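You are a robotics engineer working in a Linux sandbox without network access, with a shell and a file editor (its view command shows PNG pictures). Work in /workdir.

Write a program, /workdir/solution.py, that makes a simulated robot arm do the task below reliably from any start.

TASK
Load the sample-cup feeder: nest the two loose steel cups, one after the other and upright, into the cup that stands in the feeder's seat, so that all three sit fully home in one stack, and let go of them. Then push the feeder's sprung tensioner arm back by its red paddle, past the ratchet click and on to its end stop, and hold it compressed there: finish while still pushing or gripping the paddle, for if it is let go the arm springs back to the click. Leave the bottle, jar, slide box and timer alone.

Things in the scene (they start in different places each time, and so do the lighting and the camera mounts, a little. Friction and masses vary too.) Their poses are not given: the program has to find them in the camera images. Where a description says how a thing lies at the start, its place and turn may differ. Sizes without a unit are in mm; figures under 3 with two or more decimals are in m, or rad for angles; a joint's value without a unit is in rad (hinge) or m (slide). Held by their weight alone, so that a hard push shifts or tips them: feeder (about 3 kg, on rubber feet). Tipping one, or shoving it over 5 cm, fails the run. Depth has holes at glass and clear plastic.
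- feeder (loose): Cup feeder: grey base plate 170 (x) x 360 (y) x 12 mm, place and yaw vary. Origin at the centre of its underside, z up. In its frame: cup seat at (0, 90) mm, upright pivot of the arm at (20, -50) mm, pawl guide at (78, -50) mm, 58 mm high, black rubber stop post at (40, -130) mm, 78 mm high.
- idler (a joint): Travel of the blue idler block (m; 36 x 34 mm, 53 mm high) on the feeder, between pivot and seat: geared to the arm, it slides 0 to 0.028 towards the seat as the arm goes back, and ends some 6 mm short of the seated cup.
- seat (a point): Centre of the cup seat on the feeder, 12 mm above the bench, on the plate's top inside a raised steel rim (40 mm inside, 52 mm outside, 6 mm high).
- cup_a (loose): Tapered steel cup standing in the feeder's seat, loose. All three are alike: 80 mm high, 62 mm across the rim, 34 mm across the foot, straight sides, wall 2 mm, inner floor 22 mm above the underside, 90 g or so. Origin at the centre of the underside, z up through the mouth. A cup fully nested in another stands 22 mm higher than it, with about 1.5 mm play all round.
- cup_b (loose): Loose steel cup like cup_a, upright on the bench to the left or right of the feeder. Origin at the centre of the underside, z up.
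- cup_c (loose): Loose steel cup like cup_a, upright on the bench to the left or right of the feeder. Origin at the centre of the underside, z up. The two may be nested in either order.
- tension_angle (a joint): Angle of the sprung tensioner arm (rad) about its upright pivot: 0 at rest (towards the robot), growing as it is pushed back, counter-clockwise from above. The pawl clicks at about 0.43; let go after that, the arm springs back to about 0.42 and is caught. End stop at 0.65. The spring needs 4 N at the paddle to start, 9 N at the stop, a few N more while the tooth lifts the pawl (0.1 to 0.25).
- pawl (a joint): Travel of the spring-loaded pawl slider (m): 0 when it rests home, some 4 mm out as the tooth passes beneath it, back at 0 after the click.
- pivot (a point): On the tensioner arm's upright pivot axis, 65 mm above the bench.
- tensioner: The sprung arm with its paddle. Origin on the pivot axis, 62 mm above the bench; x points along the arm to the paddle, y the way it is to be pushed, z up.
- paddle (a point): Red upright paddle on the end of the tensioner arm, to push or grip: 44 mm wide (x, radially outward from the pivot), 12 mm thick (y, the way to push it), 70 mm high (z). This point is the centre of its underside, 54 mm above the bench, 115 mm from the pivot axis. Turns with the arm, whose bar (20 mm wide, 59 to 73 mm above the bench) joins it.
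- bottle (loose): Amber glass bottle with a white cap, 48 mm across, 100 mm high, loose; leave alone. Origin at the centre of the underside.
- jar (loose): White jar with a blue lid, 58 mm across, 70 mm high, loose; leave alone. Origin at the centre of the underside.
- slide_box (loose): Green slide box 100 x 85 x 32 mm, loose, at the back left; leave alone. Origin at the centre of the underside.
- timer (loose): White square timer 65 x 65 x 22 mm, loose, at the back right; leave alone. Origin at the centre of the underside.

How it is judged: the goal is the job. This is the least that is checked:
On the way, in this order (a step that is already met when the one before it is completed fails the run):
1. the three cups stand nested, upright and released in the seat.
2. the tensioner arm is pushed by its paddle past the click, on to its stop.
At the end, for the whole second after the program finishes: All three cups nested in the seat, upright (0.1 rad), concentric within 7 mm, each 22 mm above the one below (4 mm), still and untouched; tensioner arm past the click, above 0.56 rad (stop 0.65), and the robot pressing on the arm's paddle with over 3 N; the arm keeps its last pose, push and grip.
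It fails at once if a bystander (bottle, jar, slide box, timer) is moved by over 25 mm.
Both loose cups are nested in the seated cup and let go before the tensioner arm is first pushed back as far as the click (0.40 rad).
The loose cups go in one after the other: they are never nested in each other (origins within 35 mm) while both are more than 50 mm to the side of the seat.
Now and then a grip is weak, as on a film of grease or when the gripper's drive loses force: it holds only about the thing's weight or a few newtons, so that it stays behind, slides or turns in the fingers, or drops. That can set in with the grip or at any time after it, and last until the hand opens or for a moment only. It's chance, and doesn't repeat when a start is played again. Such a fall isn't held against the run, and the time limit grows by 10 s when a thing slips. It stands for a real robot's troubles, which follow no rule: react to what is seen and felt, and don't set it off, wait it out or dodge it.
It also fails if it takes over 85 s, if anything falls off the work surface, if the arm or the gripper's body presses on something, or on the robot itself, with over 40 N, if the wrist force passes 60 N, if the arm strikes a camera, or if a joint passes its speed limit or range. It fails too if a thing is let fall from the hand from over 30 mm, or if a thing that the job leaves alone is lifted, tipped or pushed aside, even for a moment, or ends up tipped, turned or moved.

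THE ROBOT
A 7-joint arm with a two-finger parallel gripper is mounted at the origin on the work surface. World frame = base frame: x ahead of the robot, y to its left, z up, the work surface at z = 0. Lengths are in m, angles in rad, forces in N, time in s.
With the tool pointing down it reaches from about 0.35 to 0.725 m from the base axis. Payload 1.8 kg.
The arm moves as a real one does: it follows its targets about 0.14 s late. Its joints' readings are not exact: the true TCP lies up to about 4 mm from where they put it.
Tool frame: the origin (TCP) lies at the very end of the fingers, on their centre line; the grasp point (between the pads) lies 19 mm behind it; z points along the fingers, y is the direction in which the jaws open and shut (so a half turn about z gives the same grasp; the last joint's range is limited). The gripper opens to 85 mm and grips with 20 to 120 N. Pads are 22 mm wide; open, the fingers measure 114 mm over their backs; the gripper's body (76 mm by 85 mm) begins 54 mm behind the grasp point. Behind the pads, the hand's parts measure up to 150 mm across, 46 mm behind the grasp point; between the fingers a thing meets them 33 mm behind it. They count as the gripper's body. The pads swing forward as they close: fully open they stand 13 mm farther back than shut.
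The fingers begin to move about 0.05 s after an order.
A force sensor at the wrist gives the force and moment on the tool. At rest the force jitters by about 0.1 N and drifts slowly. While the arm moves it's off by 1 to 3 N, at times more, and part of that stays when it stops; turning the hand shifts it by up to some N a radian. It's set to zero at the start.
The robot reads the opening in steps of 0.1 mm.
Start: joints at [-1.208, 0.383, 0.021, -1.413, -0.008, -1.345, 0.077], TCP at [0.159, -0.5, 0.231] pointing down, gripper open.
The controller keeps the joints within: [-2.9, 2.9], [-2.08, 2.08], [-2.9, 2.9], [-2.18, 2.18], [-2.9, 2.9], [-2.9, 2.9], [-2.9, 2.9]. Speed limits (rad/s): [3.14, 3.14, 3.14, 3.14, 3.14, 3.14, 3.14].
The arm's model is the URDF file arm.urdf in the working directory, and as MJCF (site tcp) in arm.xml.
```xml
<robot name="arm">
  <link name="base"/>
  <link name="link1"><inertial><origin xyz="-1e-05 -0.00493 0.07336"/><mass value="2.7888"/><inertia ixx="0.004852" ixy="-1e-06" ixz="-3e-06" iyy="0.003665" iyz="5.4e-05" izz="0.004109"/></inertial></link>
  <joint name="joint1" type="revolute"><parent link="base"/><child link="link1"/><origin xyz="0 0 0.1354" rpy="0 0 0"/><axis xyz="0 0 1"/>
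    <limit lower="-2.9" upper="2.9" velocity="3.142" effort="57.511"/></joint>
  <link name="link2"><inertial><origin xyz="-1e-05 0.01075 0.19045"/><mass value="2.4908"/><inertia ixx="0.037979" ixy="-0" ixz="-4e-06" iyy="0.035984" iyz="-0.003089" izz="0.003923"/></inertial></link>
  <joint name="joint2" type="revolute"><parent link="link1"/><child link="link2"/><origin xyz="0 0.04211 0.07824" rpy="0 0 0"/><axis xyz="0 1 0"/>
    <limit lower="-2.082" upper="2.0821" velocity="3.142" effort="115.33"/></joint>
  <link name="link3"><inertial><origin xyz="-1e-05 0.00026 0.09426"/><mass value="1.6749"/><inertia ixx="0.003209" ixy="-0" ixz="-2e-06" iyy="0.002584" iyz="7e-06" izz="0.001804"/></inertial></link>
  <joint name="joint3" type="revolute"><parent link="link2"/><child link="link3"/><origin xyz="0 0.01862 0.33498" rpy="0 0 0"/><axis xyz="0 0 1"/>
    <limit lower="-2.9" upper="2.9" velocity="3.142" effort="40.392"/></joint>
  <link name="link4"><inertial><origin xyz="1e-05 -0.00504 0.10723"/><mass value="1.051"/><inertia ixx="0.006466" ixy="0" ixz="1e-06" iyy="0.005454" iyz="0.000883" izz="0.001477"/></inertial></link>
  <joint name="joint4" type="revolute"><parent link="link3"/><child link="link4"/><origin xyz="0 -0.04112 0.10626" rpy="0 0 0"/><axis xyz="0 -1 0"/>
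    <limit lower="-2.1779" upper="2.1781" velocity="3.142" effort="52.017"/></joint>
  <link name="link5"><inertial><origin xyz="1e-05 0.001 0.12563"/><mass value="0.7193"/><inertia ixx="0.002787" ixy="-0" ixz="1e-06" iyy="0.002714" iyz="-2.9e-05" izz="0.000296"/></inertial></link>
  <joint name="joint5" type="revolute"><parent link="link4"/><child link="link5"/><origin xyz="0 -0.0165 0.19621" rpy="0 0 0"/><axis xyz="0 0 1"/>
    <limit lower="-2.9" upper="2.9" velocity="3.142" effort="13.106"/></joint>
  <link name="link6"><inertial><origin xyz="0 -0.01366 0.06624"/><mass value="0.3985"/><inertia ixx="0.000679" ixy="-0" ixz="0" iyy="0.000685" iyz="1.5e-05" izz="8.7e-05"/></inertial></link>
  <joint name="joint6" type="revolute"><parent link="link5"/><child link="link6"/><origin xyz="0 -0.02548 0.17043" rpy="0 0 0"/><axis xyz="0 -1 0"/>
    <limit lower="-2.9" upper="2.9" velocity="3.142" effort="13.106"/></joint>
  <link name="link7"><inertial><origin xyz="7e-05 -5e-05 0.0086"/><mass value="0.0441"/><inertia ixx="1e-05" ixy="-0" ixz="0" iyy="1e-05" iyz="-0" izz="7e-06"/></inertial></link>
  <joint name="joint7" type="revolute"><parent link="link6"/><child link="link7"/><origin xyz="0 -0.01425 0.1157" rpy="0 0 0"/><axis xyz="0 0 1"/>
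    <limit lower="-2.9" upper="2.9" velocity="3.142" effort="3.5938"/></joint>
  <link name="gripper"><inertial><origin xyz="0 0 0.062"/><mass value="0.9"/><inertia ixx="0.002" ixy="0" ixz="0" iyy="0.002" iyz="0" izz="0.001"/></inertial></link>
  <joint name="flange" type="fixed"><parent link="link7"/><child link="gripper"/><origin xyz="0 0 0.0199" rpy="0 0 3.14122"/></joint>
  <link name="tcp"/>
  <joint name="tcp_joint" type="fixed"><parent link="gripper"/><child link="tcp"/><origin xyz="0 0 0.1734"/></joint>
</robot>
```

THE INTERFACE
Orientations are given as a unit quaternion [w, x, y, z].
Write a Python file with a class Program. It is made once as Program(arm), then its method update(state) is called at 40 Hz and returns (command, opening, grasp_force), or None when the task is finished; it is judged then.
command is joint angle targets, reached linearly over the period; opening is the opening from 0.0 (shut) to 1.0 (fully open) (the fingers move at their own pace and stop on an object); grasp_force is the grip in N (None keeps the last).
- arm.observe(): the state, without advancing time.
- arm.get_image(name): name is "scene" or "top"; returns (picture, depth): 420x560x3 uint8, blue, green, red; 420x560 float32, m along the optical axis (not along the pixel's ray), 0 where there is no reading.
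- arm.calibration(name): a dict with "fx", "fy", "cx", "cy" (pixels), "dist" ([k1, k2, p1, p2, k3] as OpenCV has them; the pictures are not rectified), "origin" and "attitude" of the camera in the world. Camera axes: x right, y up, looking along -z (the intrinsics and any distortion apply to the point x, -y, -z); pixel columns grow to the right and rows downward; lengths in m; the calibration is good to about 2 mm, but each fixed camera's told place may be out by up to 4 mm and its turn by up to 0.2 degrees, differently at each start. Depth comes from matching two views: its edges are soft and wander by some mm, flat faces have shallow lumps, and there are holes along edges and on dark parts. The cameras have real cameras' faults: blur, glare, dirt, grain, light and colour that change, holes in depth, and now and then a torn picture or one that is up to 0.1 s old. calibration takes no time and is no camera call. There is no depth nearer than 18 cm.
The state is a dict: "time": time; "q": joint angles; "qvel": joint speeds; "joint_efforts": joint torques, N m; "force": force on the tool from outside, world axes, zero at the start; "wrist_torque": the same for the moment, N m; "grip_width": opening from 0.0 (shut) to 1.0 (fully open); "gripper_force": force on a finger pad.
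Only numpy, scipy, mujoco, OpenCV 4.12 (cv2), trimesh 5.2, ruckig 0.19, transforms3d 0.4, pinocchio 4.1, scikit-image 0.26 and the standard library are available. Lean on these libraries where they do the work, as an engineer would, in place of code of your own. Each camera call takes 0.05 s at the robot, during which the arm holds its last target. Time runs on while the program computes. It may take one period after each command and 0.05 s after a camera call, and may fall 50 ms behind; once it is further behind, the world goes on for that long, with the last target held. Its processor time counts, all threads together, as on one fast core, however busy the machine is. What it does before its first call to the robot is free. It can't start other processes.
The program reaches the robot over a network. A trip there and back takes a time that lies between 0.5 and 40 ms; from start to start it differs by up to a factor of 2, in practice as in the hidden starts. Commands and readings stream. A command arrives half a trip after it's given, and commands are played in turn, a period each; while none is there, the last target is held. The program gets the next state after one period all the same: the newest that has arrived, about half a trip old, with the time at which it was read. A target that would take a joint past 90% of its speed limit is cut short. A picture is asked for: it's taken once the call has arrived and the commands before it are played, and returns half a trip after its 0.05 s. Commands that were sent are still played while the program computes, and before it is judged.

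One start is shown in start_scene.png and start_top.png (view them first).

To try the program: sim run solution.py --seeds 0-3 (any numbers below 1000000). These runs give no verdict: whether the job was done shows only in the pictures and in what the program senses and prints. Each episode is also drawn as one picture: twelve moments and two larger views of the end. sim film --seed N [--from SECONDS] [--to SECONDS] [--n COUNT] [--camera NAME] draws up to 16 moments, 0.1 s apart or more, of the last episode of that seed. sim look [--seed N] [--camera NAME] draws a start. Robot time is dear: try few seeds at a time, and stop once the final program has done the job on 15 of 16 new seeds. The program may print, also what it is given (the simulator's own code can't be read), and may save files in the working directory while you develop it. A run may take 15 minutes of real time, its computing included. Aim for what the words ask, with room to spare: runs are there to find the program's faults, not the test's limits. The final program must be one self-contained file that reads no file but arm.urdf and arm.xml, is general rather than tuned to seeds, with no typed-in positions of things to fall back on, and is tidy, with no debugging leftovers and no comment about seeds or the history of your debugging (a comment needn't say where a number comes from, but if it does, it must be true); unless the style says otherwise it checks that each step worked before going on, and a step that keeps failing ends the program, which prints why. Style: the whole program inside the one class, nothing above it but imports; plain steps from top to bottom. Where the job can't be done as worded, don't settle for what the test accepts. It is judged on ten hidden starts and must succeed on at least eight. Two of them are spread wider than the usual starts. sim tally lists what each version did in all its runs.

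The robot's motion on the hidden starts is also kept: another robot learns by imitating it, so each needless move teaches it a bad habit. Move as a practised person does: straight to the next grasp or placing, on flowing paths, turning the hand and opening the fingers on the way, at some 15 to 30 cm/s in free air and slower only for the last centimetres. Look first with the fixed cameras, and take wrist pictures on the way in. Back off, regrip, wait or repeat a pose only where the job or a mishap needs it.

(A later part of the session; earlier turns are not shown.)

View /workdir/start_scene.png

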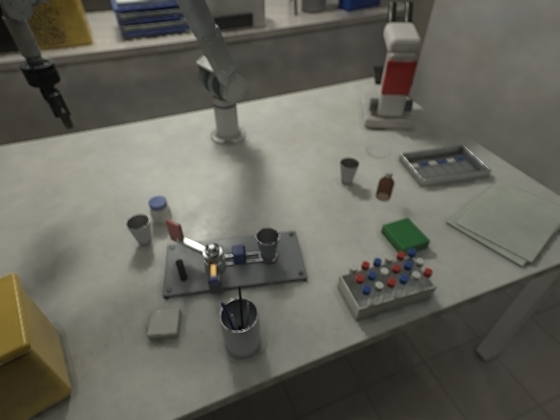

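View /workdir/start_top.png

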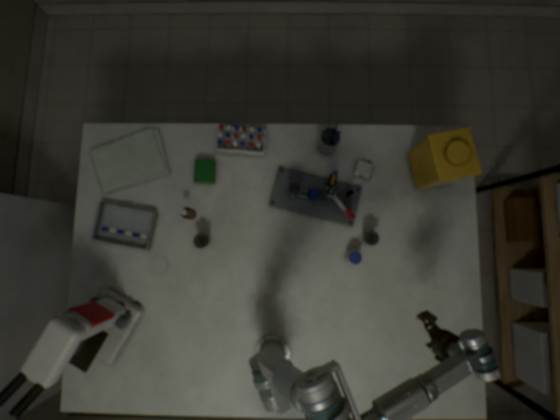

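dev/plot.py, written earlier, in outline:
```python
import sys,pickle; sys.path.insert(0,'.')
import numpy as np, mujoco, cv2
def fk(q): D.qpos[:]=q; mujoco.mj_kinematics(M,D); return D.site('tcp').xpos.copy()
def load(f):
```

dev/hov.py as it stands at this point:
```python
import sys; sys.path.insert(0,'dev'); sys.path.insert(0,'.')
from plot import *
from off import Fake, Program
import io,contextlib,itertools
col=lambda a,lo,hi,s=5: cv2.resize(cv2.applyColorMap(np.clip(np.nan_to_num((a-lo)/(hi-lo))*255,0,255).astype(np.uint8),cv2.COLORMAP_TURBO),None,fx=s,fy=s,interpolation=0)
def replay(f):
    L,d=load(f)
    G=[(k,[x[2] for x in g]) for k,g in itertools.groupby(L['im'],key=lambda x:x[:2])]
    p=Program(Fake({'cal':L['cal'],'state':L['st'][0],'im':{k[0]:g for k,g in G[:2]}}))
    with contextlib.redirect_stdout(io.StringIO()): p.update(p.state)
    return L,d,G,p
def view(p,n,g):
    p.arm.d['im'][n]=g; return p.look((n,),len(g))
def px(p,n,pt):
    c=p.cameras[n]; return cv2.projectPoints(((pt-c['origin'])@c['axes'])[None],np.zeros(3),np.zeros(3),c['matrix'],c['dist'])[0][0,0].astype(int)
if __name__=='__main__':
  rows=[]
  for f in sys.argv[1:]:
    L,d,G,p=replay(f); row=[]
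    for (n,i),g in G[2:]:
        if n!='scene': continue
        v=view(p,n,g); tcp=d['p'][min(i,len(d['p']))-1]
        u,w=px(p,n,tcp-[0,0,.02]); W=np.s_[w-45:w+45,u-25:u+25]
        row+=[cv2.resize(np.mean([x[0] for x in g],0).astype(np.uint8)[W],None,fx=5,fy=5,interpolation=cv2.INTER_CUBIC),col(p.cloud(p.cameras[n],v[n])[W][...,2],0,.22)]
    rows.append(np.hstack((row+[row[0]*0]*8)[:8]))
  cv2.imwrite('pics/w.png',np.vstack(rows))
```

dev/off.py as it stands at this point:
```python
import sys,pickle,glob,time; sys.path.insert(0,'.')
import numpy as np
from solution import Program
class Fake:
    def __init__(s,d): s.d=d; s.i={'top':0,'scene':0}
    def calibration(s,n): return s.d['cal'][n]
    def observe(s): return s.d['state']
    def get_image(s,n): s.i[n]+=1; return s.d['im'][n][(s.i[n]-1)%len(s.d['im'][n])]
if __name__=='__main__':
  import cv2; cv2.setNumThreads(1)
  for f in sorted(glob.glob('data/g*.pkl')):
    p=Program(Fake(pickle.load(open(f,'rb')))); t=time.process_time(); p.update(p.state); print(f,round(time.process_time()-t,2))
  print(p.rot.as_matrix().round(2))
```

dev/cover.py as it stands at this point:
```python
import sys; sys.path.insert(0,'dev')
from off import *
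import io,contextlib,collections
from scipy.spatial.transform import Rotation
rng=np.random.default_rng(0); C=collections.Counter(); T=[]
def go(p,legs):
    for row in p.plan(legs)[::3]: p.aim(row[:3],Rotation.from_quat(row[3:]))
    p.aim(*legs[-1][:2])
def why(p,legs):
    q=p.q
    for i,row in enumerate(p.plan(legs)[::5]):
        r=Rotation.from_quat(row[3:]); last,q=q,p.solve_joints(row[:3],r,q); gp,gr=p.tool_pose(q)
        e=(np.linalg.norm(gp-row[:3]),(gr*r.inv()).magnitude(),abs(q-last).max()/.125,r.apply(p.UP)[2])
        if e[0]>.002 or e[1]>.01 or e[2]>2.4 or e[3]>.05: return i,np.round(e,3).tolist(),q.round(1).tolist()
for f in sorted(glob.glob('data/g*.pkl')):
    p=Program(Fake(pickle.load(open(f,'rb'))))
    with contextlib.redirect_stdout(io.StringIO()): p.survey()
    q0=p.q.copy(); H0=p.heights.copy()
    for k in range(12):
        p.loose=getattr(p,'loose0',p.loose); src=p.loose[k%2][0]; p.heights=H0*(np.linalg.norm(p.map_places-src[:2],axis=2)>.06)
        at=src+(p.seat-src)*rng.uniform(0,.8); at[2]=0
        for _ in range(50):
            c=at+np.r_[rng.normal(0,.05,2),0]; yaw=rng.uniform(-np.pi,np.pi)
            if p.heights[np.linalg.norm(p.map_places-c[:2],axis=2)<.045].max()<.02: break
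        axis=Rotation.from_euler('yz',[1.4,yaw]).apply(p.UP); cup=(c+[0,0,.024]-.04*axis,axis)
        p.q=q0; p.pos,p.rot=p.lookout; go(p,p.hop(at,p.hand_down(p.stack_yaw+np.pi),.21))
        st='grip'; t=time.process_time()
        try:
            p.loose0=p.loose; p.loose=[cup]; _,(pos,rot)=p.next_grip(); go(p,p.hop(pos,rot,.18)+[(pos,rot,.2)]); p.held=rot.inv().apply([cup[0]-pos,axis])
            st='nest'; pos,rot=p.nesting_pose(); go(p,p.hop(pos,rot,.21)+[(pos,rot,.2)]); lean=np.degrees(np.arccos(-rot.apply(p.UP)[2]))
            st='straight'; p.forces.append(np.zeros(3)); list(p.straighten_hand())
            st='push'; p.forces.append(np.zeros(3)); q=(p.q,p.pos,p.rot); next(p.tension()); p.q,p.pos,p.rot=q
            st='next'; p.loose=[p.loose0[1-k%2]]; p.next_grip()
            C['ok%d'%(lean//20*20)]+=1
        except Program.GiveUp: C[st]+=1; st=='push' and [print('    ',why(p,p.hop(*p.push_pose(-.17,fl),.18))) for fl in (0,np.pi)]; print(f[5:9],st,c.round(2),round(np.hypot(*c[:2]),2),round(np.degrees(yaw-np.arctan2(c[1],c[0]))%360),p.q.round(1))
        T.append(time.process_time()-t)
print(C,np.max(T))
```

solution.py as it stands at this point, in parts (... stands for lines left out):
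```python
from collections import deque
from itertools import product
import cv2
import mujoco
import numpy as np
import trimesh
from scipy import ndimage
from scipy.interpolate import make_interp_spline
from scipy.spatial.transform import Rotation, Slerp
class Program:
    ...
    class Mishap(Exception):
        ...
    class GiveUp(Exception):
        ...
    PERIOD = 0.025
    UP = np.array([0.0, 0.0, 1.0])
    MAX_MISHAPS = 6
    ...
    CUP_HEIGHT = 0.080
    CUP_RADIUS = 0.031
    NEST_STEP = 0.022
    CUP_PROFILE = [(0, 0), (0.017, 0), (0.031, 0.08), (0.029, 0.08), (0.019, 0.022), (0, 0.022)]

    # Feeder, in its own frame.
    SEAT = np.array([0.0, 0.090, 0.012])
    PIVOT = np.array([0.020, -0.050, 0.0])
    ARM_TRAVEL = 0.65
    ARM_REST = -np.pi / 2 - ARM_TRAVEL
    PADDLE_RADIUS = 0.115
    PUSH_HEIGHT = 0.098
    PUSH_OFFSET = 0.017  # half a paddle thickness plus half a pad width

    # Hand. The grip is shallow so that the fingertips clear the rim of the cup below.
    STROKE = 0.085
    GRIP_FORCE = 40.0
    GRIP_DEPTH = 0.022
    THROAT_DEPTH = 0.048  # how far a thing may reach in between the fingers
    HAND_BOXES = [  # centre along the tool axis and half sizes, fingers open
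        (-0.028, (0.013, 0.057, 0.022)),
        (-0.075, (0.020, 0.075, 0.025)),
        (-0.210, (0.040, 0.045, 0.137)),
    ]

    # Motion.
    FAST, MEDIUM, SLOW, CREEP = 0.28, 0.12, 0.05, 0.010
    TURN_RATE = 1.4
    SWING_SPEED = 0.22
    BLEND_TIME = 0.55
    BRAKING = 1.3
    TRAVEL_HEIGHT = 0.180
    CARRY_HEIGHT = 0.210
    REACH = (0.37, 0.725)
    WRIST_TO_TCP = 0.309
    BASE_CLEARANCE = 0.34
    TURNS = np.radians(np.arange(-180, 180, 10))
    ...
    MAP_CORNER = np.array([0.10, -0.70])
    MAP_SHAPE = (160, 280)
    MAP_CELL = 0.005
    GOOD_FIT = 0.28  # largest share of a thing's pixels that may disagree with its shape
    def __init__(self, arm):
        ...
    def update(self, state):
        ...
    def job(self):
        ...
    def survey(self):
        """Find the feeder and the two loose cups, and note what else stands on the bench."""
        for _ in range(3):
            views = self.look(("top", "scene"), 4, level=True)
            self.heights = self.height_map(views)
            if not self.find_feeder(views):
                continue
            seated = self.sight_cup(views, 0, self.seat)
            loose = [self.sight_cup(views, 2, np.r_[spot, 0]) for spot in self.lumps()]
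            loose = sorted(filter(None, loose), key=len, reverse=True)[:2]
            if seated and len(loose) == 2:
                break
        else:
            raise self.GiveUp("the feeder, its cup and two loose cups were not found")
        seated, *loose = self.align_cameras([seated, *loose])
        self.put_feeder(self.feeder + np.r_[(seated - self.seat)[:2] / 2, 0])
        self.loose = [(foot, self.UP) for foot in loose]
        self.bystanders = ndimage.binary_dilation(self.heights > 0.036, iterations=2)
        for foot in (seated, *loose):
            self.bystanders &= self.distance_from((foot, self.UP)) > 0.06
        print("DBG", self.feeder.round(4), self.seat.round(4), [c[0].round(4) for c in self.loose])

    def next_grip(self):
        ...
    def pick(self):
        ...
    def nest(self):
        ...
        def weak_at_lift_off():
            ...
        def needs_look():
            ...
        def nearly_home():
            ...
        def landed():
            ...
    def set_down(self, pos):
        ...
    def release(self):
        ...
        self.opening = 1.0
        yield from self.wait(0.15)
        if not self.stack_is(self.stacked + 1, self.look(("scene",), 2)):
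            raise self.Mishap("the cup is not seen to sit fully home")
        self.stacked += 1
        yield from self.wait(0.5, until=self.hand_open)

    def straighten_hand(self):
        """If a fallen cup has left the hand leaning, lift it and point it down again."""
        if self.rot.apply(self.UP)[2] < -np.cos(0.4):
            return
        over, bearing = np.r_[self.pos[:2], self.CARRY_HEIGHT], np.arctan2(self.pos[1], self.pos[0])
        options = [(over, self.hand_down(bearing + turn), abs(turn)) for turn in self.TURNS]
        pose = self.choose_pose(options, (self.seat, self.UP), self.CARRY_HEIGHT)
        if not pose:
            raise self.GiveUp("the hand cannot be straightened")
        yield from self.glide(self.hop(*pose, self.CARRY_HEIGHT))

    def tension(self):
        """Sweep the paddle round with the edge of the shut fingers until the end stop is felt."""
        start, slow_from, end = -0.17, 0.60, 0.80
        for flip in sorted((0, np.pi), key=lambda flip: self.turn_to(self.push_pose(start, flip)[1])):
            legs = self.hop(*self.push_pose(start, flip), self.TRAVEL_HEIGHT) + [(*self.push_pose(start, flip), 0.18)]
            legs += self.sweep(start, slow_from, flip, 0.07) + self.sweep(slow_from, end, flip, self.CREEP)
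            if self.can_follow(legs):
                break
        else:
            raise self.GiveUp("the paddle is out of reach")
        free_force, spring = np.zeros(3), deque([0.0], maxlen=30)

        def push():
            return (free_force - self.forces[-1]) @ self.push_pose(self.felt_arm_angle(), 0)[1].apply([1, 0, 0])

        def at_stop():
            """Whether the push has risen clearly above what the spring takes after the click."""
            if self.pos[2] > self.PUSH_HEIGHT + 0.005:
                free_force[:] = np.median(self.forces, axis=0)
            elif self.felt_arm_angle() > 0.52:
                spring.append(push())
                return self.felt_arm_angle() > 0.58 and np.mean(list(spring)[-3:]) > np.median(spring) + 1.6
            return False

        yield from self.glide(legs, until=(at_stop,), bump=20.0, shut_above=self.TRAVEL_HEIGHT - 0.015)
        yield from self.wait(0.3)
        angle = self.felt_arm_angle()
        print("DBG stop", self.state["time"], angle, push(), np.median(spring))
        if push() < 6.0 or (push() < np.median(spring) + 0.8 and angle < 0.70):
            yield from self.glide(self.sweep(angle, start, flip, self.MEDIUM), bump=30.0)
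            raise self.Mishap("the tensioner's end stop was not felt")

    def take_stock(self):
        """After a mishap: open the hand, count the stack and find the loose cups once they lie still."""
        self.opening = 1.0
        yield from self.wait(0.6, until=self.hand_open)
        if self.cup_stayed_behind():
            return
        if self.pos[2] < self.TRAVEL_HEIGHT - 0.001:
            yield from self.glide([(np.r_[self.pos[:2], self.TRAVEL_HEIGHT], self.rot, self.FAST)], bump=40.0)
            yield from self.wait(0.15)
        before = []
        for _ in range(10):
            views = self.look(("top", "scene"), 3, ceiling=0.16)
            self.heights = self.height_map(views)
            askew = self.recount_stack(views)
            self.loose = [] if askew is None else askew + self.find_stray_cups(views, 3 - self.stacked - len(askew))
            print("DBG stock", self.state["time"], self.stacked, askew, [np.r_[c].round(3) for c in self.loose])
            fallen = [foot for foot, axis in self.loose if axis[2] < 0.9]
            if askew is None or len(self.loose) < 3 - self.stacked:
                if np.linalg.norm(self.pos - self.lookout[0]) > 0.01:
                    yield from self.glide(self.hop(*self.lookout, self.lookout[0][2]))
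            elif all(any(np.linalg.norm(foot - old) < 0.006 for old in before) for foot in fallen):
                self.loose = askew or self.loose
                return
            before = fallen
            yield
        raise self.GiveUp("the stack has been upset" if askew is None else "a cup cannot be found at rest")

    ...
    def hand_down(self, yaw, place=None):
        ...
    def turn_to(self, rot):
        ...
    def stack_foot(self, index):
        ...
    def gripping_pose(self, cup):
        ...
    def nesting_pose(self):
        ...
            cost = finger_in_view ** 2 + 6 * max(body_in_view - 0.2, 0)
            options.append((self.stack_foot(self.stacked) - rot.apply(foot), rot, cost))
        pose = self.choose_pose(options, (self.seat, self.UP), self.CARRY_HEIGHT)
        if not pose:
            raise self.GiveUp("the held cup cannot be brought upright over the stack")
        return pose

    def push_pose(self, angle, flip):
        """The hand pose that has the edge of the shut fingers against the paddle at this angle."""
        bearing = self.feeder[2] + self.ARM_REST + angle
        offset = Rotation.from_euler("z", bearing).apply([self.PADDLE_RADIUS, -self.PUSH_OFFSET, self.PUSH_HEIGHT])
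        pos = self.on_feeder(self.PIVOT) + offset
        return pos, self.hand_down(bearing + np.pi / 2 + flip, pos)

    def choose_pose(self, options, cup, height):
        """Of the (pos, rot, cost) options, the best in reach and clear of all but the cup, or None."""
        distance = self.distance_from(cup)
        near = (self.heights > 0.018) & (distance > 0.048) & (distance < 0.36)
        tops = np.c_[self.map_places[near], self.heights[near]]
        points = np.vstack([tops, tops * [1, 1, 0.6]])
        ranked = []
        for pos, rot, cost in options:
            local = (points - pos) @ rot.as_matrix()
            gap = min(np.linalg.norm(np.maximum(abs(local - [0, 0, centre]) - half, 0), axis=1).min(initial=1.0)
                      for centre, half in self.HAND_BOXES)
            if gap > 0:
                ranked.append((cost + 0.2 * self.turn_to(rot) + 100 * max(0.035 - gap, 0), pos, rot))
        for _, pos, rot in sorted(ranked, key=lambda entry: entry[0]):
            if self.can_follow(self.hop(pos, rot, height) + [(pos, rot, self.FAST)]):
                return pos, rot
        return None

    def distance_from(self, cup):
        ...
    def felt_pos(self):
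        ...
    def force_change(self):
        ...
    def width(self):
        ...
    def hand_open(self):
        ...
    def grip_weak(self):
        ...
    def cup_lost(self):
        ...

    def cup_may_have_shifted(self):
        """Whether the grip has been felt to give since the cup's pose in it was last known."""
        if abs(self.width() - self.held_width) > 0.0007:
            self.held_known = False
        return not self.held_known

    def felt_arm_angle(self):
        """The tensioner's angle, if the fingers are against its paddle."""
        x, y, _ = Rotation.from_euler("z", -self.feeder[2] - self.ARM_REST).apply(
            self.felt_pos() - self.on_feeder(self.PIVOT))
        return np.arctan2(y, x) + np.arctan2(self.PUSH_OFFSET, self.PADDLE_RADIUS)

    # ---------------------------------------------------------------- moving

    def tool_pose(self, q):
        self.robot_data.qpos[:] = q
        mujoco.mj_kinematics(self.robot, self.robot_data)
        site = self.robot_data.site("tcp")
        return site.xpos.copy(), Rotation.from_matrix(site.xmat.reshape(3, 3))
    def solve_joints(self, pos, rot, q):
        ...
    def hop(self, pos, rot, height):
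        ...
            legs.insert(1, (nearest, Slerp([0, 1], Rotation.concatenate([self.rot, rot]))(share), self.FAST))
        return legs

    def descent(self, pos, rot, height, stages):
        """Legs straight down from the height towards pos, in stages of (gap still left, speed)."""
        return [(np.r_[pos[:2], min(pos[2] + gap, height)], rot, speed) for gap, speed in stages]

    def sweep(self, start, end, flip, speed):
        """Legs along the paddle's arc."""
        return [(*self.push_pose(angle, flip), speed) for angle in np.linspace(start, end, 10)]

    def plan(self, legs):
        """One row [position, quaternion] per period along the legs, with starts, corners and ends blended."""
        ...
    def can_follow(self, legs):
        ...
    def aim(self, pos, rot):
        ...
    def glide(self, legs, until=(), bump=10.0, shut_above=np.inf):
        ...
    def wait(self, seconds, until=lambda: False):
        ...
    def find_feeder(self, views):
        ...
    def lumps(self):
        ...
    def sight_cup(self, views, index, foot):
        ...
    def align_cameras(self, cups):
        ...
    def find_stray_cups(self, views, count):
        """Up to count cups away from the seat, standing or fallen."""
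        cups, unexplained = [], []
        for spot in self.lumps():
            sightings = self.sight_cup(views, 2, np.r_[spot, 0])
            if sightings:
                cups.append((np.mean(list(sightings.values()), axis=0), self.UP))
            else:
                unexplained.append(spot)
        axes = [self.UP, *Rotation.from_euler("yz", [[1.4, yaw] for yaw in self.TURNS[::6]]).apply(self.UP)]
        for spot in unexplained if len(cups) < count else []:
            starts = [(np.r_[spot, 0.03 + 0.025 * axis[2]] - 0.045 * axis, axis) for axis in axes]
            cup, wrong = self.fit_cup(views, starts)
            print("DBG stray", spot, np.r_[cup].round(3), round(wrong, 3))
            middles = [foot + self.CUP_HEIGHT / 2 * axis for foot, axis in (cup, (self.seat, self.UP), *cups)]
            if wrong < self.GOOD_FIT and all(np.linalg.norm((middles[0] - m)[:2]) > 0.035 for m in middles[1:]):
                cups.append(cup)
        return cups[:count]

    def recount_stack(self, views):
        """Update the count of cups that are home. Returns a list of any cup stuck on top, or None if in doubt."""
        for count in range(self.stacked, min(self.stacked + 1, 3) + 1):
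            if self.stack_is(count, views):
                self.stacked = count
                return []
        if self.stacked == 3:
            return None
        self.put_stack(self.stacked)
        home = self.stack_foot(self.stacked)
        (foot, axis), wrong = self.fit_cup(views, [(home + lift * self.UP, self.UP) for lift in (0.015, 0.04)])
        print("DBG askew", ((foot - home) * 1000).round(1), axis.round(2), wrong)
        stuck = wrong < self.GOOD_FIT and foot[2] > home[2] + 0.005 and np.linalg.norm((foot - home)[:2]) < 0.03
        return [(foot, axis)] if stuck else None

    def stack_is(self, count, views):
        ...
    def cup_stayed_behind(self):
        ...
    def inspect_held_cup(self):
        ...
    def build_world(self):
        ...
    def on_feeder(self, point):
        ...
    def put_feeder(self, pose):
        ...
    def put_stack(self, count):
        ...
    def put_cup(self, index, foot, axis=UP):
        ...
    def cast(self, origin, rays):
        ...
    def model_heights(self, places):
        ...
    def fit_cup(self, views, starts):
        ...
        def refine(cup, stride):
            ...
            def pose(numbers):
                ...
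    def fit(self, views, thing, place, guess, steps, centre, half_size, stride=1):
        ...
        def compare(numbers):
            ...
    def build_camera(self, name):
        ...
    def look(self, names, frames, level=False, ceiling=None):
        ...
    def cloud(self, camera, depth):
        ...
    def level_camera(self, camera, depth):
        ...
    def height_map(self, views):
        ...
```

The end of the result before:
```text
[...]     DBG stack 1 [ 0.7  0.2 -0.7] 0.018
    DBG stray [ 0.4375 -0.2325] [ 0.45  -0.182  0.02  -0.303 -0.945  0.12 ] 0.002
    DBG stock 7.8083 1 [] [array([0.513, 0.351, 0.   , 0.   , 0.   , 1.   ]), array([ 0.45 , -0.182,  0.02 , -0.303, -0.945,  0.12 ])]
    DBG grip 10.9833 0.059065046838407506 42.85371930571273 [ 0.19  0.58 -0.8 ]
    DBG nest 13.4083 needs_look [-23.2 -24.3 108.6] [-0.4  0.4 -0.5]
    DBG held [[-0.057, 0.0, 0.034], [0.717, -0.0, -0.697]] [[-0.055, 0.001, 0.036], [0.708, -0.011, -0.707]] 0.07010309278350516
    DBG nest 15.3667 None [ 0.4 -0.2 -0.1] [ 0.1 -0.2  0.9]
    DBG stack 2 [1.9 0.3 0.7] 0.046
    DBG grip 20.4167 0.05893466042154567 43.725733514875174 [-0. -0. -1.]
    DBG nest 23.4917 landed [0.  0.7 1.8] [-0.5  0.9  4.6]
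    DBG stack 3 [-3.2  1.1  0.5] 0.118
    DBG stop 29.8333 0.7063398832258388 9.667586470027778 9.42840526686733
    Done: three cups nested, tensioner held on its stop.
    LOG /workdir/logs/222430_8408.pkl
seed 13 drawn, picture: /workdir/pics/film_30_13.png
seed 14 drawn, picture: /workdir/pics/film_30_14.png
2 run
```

```bash
cd /workdir; python dev/plot.py logs/222430_8408.pkl 24 30; python - <<'E'
import sys; sys.path.insert(0,'dev')
from plot import *
L,d=load('logs/222328_5172.pkl')
print(d['qc'][::40].round(2)); print(d['qc'][-1].round(2))
E
```

View /workdir/pics/p.png

View /workdir/pics/film_30_14.png

```text
[[-1.2   0.38  0.02 -1.42  0.   -1.34  0.07]
 [-0.84  0.57  0.   -1.22  0.   -1.35  0.44]
 [-0.72  0.8  -0.   -1.19  0.   -1.15  0.58]
 [-0.72  0.75  0.   -1.12 -0.   -1.28  0.58]
 [-0.42  0.55  0.   -1.21 -0.   -1.38  0.72]
 [-0.4   0.58  0.   -1.17 -0.   -1.41  0.63]
 [-0.32  1.04  0.   -0.47 -0.17 -1.85 -0.62]
 [-0.31  1.12 -0.   -0.73 -0.17 -1.52 -0.63]
 [-0.31  1.06  0.   -0.55 -0.18 -1.75 -0.67]
 [-0.18  0.54 -0.   -1.25  0.09 -1.12 -0.49]
 [ 0.12  0.33  0.14 -1.98  0.44  0.21 -0.43]
 [ 0.41  0.43 -0.01 -1.9   1.13  0.49 -0.84]
 [ 0.47  0.64  0.   -1.92  1.02  0.7  -0.58]
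 [ 0.45  0.46 -0.   -1.87  1.24  0.58 -0.91]
 [ 0.05  0.38  0.08 -1.66  0.59 -0.46 -1.59]
 [ 0.23  0.76  0.   -0.84  0.04 -1.5  -2.32]
 [ 0.4   0.77  0.   -0.86 -0.   -1.51 -2.33]
 [ 0.67  0.89 -0.   -0.92  0.   -1.33 -2.22]
 [ 0.67  0.92  0.   -0.96 -0.   -1.27 -2.22]
 [ 0.52  0.77 -0.   -0.84  0.   -1.54 -2.31]
 [ 0.25  0.76 -0.   -1.    0.   -1.38 -2.46]]
[ 0.25  0.79 -0.   -1.07  0.   -1.28 -2.46]
```

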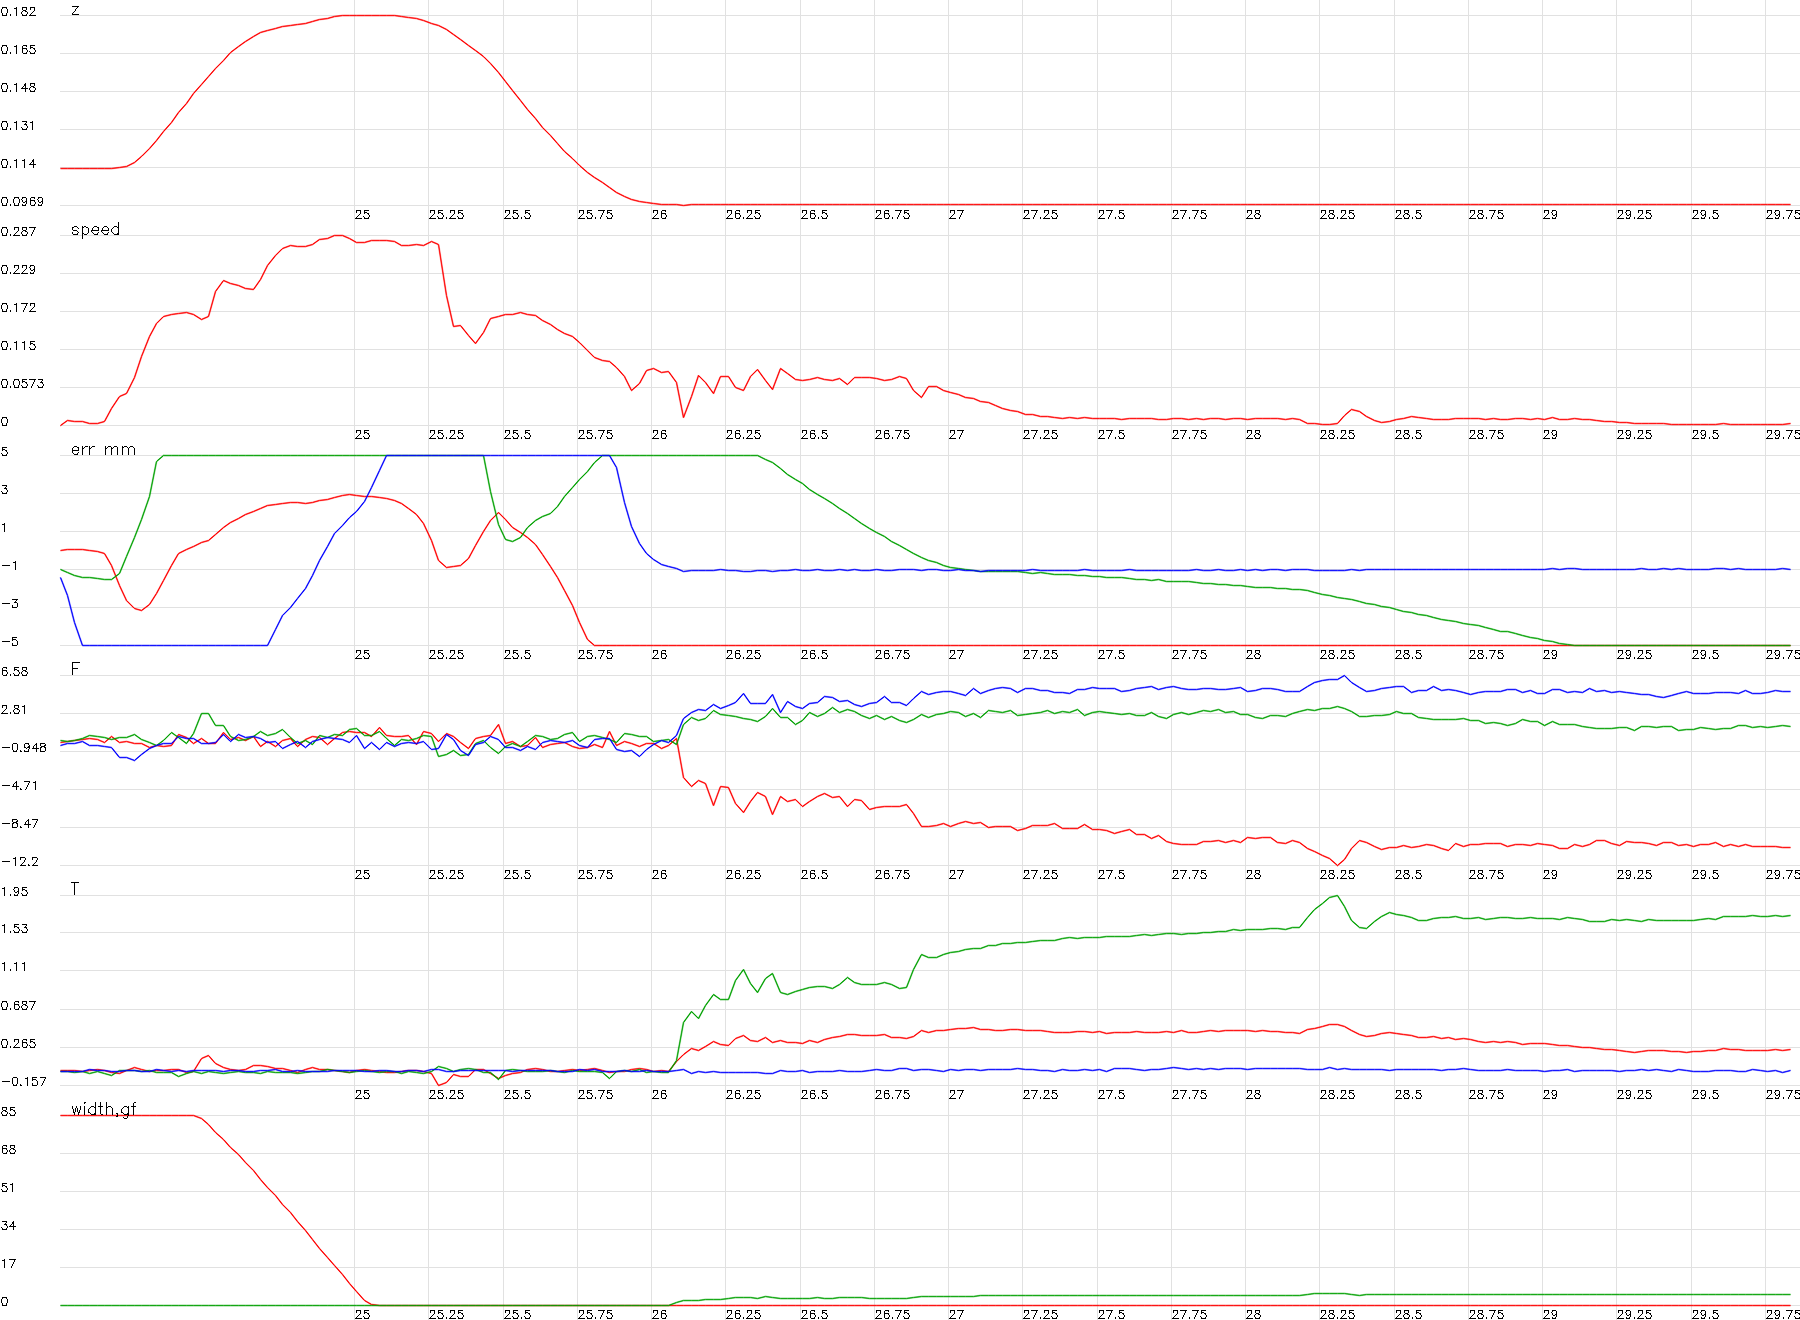

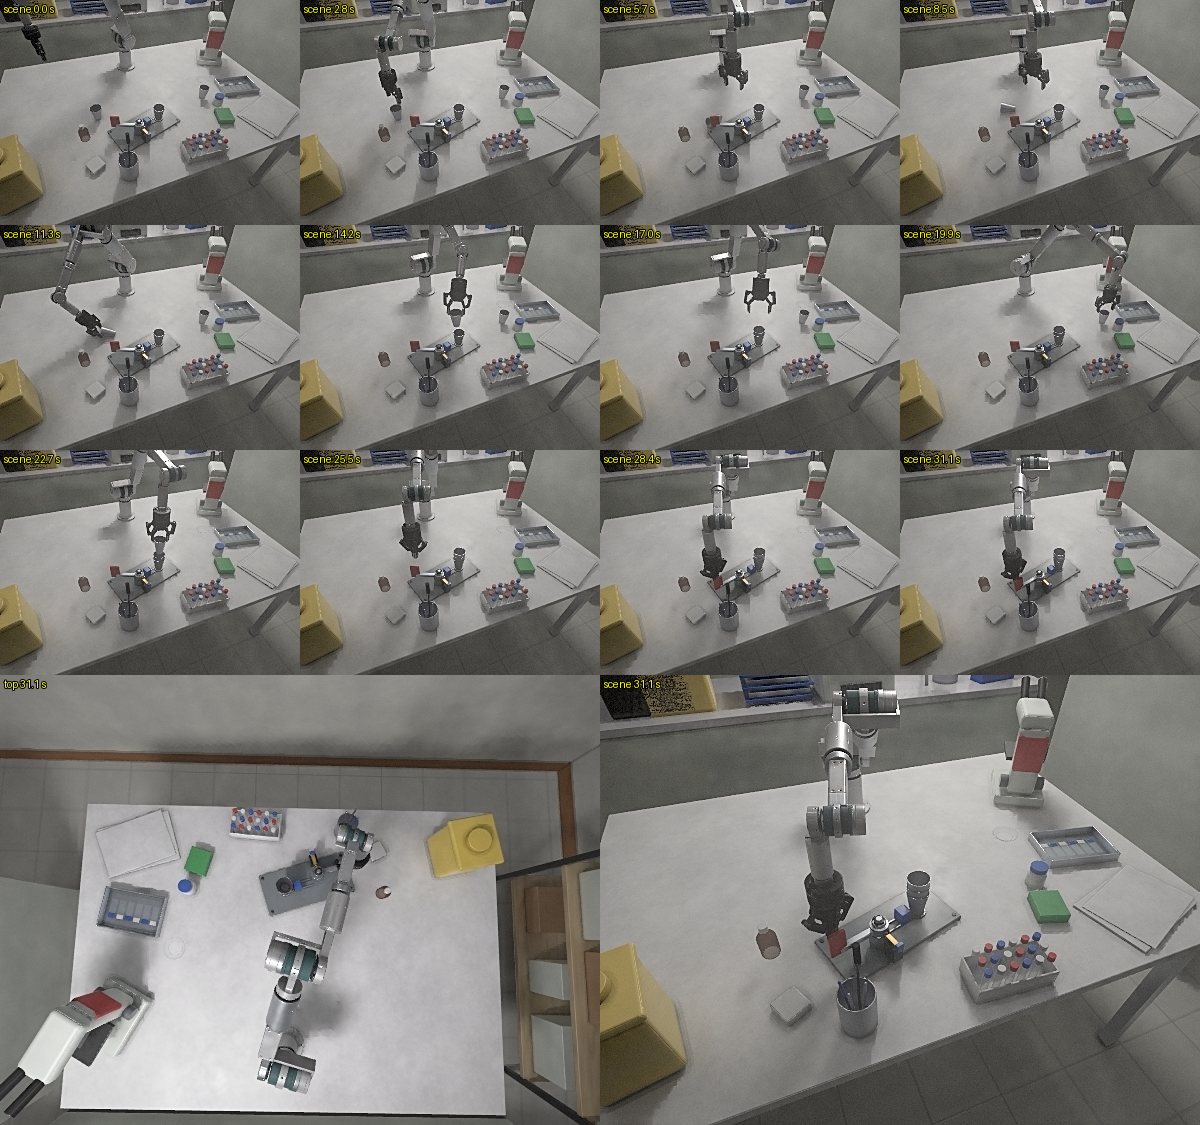

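```bash
cd /workdir; export OMP_NUM_THREADS=1 OPENBLAS_NUM_THREADS=1; cat > dev/stop.py <<'E'
import sys,glob; sys.path.insert(0,'dev')
from hov import *
from scipy.spatial.transform import Rotation
ims=[]
for f in sys.argv[1:]:
    try: L,d,G,p=replay(f)
    except Exception as e: print(f,e); continue
    if d['w'][-1]>5 or d['c'][-1,2]>.1: continue
    piv=p.on_feeder(p.PIVOT); ang=lambda P:(lambda v:np.arctan2(v[:,1],v[:,0])+np.arctan2(.017,.115))(Rotation.from_euler('z',-p.feeder[2]-p.ARM_REST).apply(P-piv))
    ac,af=ang(d['c']),ang(d['p']); k=(d['c'][:,2]<.1)&(d['w']<5)&(af>.47)
    b=p.feeder[2]+p.ARM_REST+af; P=-(d['T'][:,0]*np.cos(b)+d['T'][:,1]*np.sin(b))/.16
    ac,af,P,t=ac[k],af[k],P[k],d['t'][k]
    rise=np.array([P[i]-np.median(P[max(0,i-10):i+1]) for i in range(len(P))]); ok=(ac>.62)&(rise>.5); i=np.argmax(ok)
    print(f,'onset cmd %.3f felt %.3f'%(ac[i],af[i]),'spring %.1f end %.1f'%(P[i-6],P[-1]),'max rise before (cmd>.62) %.2f'%rise[:i-4][ac[:i-4]>.62].max(initial=0),'r %.2f'%np.hypot(*d['c'][-1,:2]))
    ims.append(panel(t,np.c_[P,ac*15],f,W=900,H=200))
ims+=[ims[0]*0]*(len(ims)%2)
cv2.imwrite('pics/p.png',np.vstack([np.hstack(ims[i:i+2]) for i in range(0,len(ims),2)]))
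E
python dev/stop.py logs/*.pkl
```

View /workdir/pics/p.png

```text
logs/220873_8196.pkl onset cmd 0.723 felt 0.663 spring 8.6 end 11.2 max rise before (cmd>.62) 0.15 r 0.63
logs/220876_8195.pkl onset cmd 0.713 felt 0.636 spring 9.2 end 13.6 max rise before (cmd>.62) 0.21 r 0.50
logs/221244_12059.pkl onset cmd 0.727 felt 0.660 spring 8.9 end 13.7 max rise before (cmd>.62) 0.42 r 0.58
logs/221246_12056.pkl onset cmd 0.694 felt 0.625 spring 9.2 end 13.6 max rise before (cmd>.62) 0.32 r 0.49
logs/221260_12057.pkl onset cmd 0.709 felt 0.630 spring 8.9 end 12.6 max rise before (cmd>.62) 0.22 r 0.70
logs/221264_12058.pkl onset cmd 0.721 felt 0.642 spring 8.7 end 12.1 max rise before (cmd>.62) 0.21 r 0.50
logs/221487_16863.pkl onset cmd 0.721 felt 0.653 spring 9.1 end 11.1 max rise before (cmd>.62) 0.30 r 0.64
logs/221491_16868.pkl onset cmd 0.706 felt 0.638 spring 8.9 end 10.0 max rise before (cmd>.62) 0.23 r 0.73
logs/221494_16864.pkl onset cmd 0.737 felt 0.646 spring 9.6 end 11.1 max rise before (cmd>.62) 0.30 r 0.64
logs/222335_5171.pkl onset cmd 0.716 felt 0.651 spring 9.1 end 13.7 max rise before (cmd>.62) 0.26 r 0.59
logs/222419_8407.pkl onset cmd 0.724 felt 0.656 spring 9.0 end 13.2 max rise before (cmd>.62) 0.27 r 0.49
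logs/222430_8408.pkl onset cmd 0.711 felt 0.631 spring 8.7 end 9.6 max rise before (cmd>.62) 0.28 r 0.73
```

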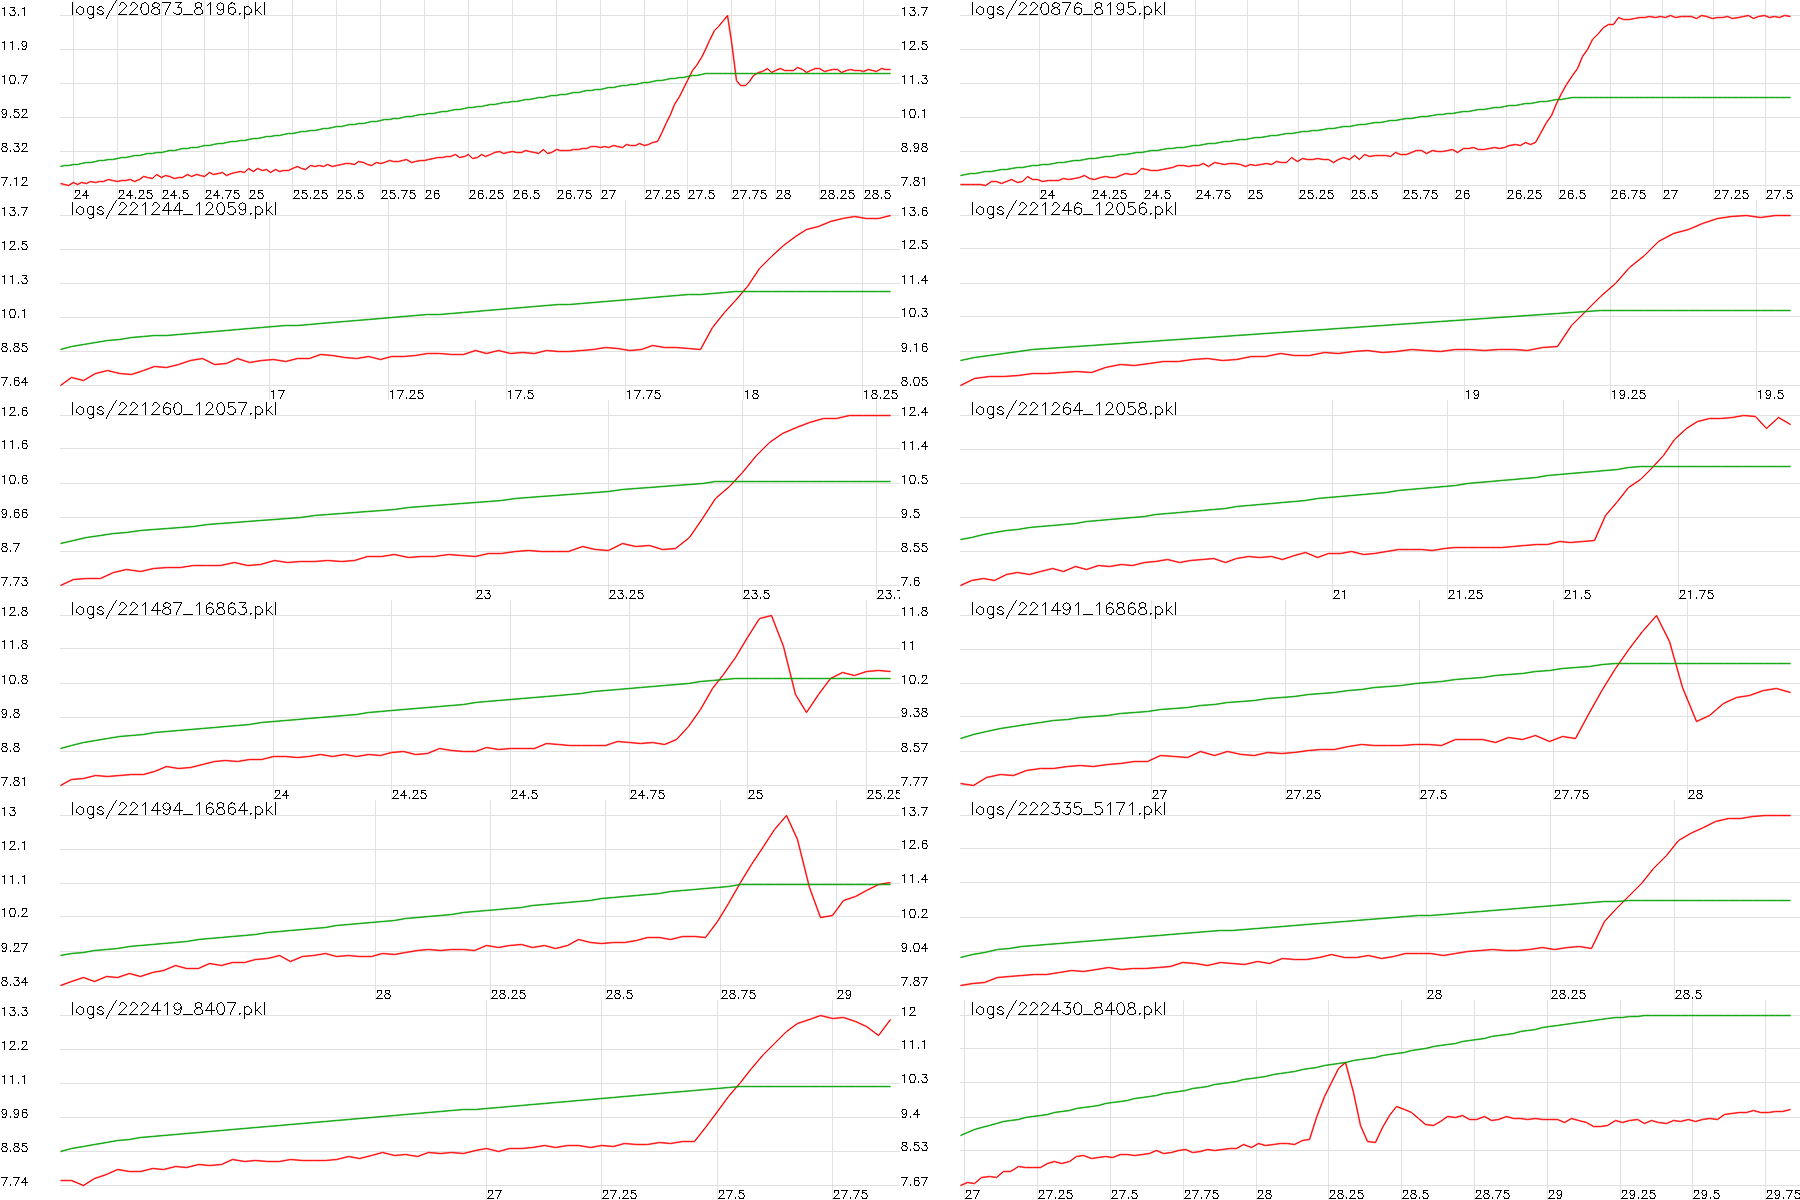

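```bash
cd /workdir; export OMP_NUM_THREADS=1 OPENBLAS_NUM_THREADS=1; python - <<'E'
s=open('solution.py').read()
def swap(start,end,new):
    global s
    a=s.index(start); b=s.index(end,a); s=s[:a]+new+s[b:]
def rep(a,b):
    global s
    assert s.count(a)==1,(s.count(a),a); s=s.replace(a,b)
swap('    def straighten_hand','    def take_stock','''    def straighten_hand(self):
        """If a fallen cup has left the hand leaning or wound up, lift it and bring it back to normal."""
        over, bearing = np.r_[self.pos[:2], self.CARRY_HEIGHT], np.arctan2(self.pos[1], self.pos[0])
        if self.rot.apply(self.UP)[2] > -np.cos(0.4):
            options = [(over, self.hand_down(bearing + turn), abs(turn)) for turn in self.TURNS]
            pose = self.choose_pose(options, (self.seat, self.UP), self.CARRY_HEIGHT)
            if not pose:
                raise self.GiveUp("the hand cannot be straightened")
            yield from self.glide(self.hop(*pose, self.CARRY_HEIGHT))
        if abs(self.q[6]) > 1.8:
            yield from self.glide([(over, Rotation.from_euler("z", share * self.q[6]) * self.rot, self.FAST)
                                   for share in (0, 0.5, 1)])

    def tension(self):
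        """Sweep the paddle round with the edge of the shut fingers until the end stop is felt.

        The feeder slides at little more than the spring's force, so the stop is met at a creep.
        The angles are those commanded: under load the hand trails them by some 0.07 rad.
        """
        start, slow, creep, end = -0.17, 0.56, 0.66, 0.80
        legs = self.hop(*self.push_pose(start), self.TRAVEL_HEIGHT) + [(*self.push_pose(start), 0.18)]
        legs += self.sweep(start, slow, 0.07) + self.sweep(slow, creep, 0.025) + self.sweep(creep, end, self.CREEP)
        if not self.can_follow(legs):
            raise self.GiveUp("the paddle is out of reach")
        spring = deque(maxlen=12)

        def at_stop():
            spring.append(self.paddle_push())
            return self.arm_angle(self.felt_pos()) > 0.585 and spring[-1] > np.median(spring) + 0.7

        while True:
            stopped = yield from self.glide(legs, until=(at_stop,), bump=20.0, shut_above=self.TRAVEL_HEIGHT - 0.015)
            yield from self.wait(0.3)
            print("DBG stop", self.state["time"], bool(stopped), self.arm_angle(self.pos), self.arm_angle(self.felt_pos()), self.paddle_push(), np.median(spring), self.state["force"].round(1))
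            if self.paddle_push() < 6.0:
                yield from self.glide(self.sweep(self.arm_angle(self.pos), start, self.MEDIUM), bump=30.0)
                raise self.Mishap("the fingers are not pressing the paddle")
            if not stopped:
                raise self.GiveUp("the paddle is held back, but its end stop was not felt")
            if self.paddle_push() > np.median(spring) + 0.5:
                return
            legs = self.sweep(self.arm_angle(self.pos), end, self.CREEP)

''')
swap('    def push_pose','    def choose_pose','''    def push_pose(self, angle):
        """The hand pose that has the edge of the shut fingers against the paddle at this angle.

        It sinks a little on the way, which bears down on the feeder and helps its feet to hold.
        """
        bearing = self.feeder[2] + self.ARM_REST + angle
        height = self.PUSH_HEIGHT - 0.005 * max(angle, 0) / self.ARM_TRAVEL
        offset = Rotation.from_euler("z", bearing).apply([self.PADDLE_RADIUS, -self.PUSH_OFFSET, height])
        pos = self.on_feeder(self.PIVOT) + offset
        away_from_base = np.cos(self.feeder[2] - np.arctan2(self.feeder[1], self.feeder[0])) > 0
        return pos, self.hand_down(bearing + (np.pi / 2 if away_from_base else -np.pi / 2), pos)

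''')
swap('    def felt_arm_angle','    # ---------------------------------------------------------------- moving','''    def arm_angle(self, pos):
        """The tensioner's angle when fingers at pos are against its paddle."""
        x, y, _ = Rotation.from_euler("z", -self.feeder[2] - self.ARM_REST).apply(pos - self.on_feeder(self.PIVOT))
        return np.arctan2(y, x) + np.arctan2(self.PUSH_OFFSET, self.PADDLE_RADIUS)

    def paddle_push(self):
        """The push on the paddle, taken from the wrist moment, which is much steadier than the force."""
        bearing = self.feeder[2] + self.ARM_REST + self.arm_angle(self.felt_pos())
        return -np.dot(self.state["wrist_torque"][:2], [np.cos(bearing), np.sin(bearing)]) / self.PUSH_LEVER

''')
rep("def sweep(self, start, end, flip, speed)","def sweep(self, start, end, speed)")
rep("self.push_pose(angle, flip)","self.push_pose(angle)")
rep("PUSH_HEIGHT = 0.098","PUSH_HEIGHT = 0.100")
rep("  # half a paddle thickness plus half a pad width\n","  # half a paddle thickness plus half a pad width\n    PUSH_LEVER = 0.16  # from the wrist sensor to where the fingers meet the paddle\n")
rep("0.28, 0.12, 0.05, 0.010","0.28, 0.12, 0.05, 0.005")
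rep('''                ranked.append((cost + 0.2 * self.turn_to(rot) + 100 * max(0.035 - gap, 0), pos, rot))''',
'''                wound_up = max(np.cross(self.UP, pos) @ rot.apply([0, 1, 0]), 0) / np.linalg.norm(pos[:2])
                ranked.append((cost + 0.2 * self.turn_to(rot) + wound_up + 100 * max(0.035 - gap, 0), pos, rot))''')
rep("self.bystanders = ndimage.binary_dilation(self.heights > 0.036, iterations=2)","self.bystanders = ndimage.binary_dilation(self.heights > 0.025, iterations=2)")
swap('        for spot in unexplained if','    def recount_stack','''        fits = [self.fit_cup(views, [(np.r_[spot, 0.03 + 0.025 * axis[2]] - 0.045 * axis, axis) for axis in axes])
                for spot in unexplained if len(cups) < count]
        for cup, wrong in sorted(fits, key=lambda result: result[1]):
            print("DBG stray", np.r_[cup].round(3), round(wrong, 3))
            middles = [foot + self.CUP_HEIGHT / 2 * axis for foot, axis in (cup, (self.seat, self.UP), *cups)]
            if wrong < self.GOOD_FIT and all(np.linalg.norm((middles[0] - m)[:2]) > 0.035 for m in middles[1:]):
                cups.append(cup)
        return cups[:count]

''')
open('solution.py','w').write(s)
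s=open('dev/cover.py').read()
s=s.replace("[print('    ',why(p,p.hop(*p.push_pose(-.17,fl),.18))) for fl in (0,np.pi)]","print('    ',why(p,p.hop(*p.push_pose(-.17),.18)))")
open('dev/cover.py','w').write(s)
E
python dev/cover.py | grep -v " grip "
cat > dev/nominal.py <<'E'
# kinematic coverage of the ordinary job over wide random layouts, with neighbours close to the cups
import sys; sys.path.insert(0,'dev')
from off import *
import io,contextlib,collections
from scipy.spatial.transform import Rotation
rng=np.random.default_rng(1); C=collections.Counter(); V=[]
p=Program(Fake(pickle.load(open(sorted(glob.glob('data/g*.pkl'))[0],'rb')))); q0=p.q.copy(); p.forces.append(np.zeros(3))
with contextlib.redirect_stdout(io.StringIO()): p.survey()
def go(legs):
    for row in p.plan(legs)[::2]:
        q=p.q; p.aim(row[:3],Rotation.from_quat(row[3:])); V.append(abs(p.q-q).max()/.05)
    p.aim(*legs[-1][:2])
for k in range(250):
    p.q=q0; p.pos,p.rot=p.lookout; p.stacked=1
    while True:
        p.put_feeder([rng.uniform(.38,.72),rng.uniform(-.2,.2),rng.uniform(-.7,.7)])
        if .35<np.hypot(*p.seat[:2])<.73: break
    s=p.seat-p.cameras['scene']['origin']; p.stack_yaw=np.arctan2(s[1],s[0]); p.heights=np.zeros(p.MAP_SHAPE); p.loose=[]
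    for i in range(2):
        while True:
            c=np.array([rng.uniform(.25,.7),rng.choice([-1,1])*rng.uniform(.22,.55),0])
            if .35<np.hypot(*c[:2])<.73: break
        p.loose.append((c,p.UP)); a=rng.uniform(0,6.28)
        p.heights[np.linalg.norm(p.map_places-c[:2]-rng.uniform(.075,.12)*np.array([np.cos(a),np.sin(a)]),axis=2)<.025]=.1
    st=''
    try:
        for i in range(2):
            st='grip'; cup,(pos,rot)=p.next_grip(); go(p.hop(pos,rot,.18)+[(pos,rot,.2)]); p.held=rot.inv().apply([cup[0]-pos,p.UP])
            st='nest'; pos,rot=p.nesting_pose(); go(p.hop(pos,rot,.21)+[(pos,rot,.2)]); p.stacked+=1
            st='str'; C['straightened']+=len(list(p.straighten_hand()))>0
        st='push'; next(p.tension()); C['ok']+=1
    except Program.GiveUp: C[st]+=1; print(st,p.feeder.round(2),np.hypot(*p.seat[:2]).round(2),[np.hypot(*p.push_pose(a)[0][:2]).round(2) for a in (-.17,.8)],[c[0].round(2) for c in p.loose],p.q.round(1))
print(C,max(V))
E
python dev/nominal.py
```

```text
g002 nest [ 0.63 -0.45  0.  ] 0.77 34 [-0.6  1.2  0.  -0.6  0.1 -1.3 -0.6]
g007 straight [ 0.66 -0.04  0.  ] 0.67 84 [ 0.9  0.9 -0.  -1.8  1.4  1.5  2.8]
     (13, [0.006, 0.02, 0.806, -1.0], [0.1, 1.7, 0.1, 1.5, -0.3, -2.9, 0.8])
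g011 push [ 0.56 -0.29  0.  ] 0.63 102 [ 0.2  1.6  0.   0.9 -0.  -2.5 -0.6]
Counter({'ok20': 37, 'ok60': 35, 'ok80': 32, 'ok40': 20, 'grip': 17, 'nest': 1, 'straight': 1, 'push': 1}) 0.6730794560000035
Counter({'ok': 250, 'straightened': 0}) 1.9003900162760745
```

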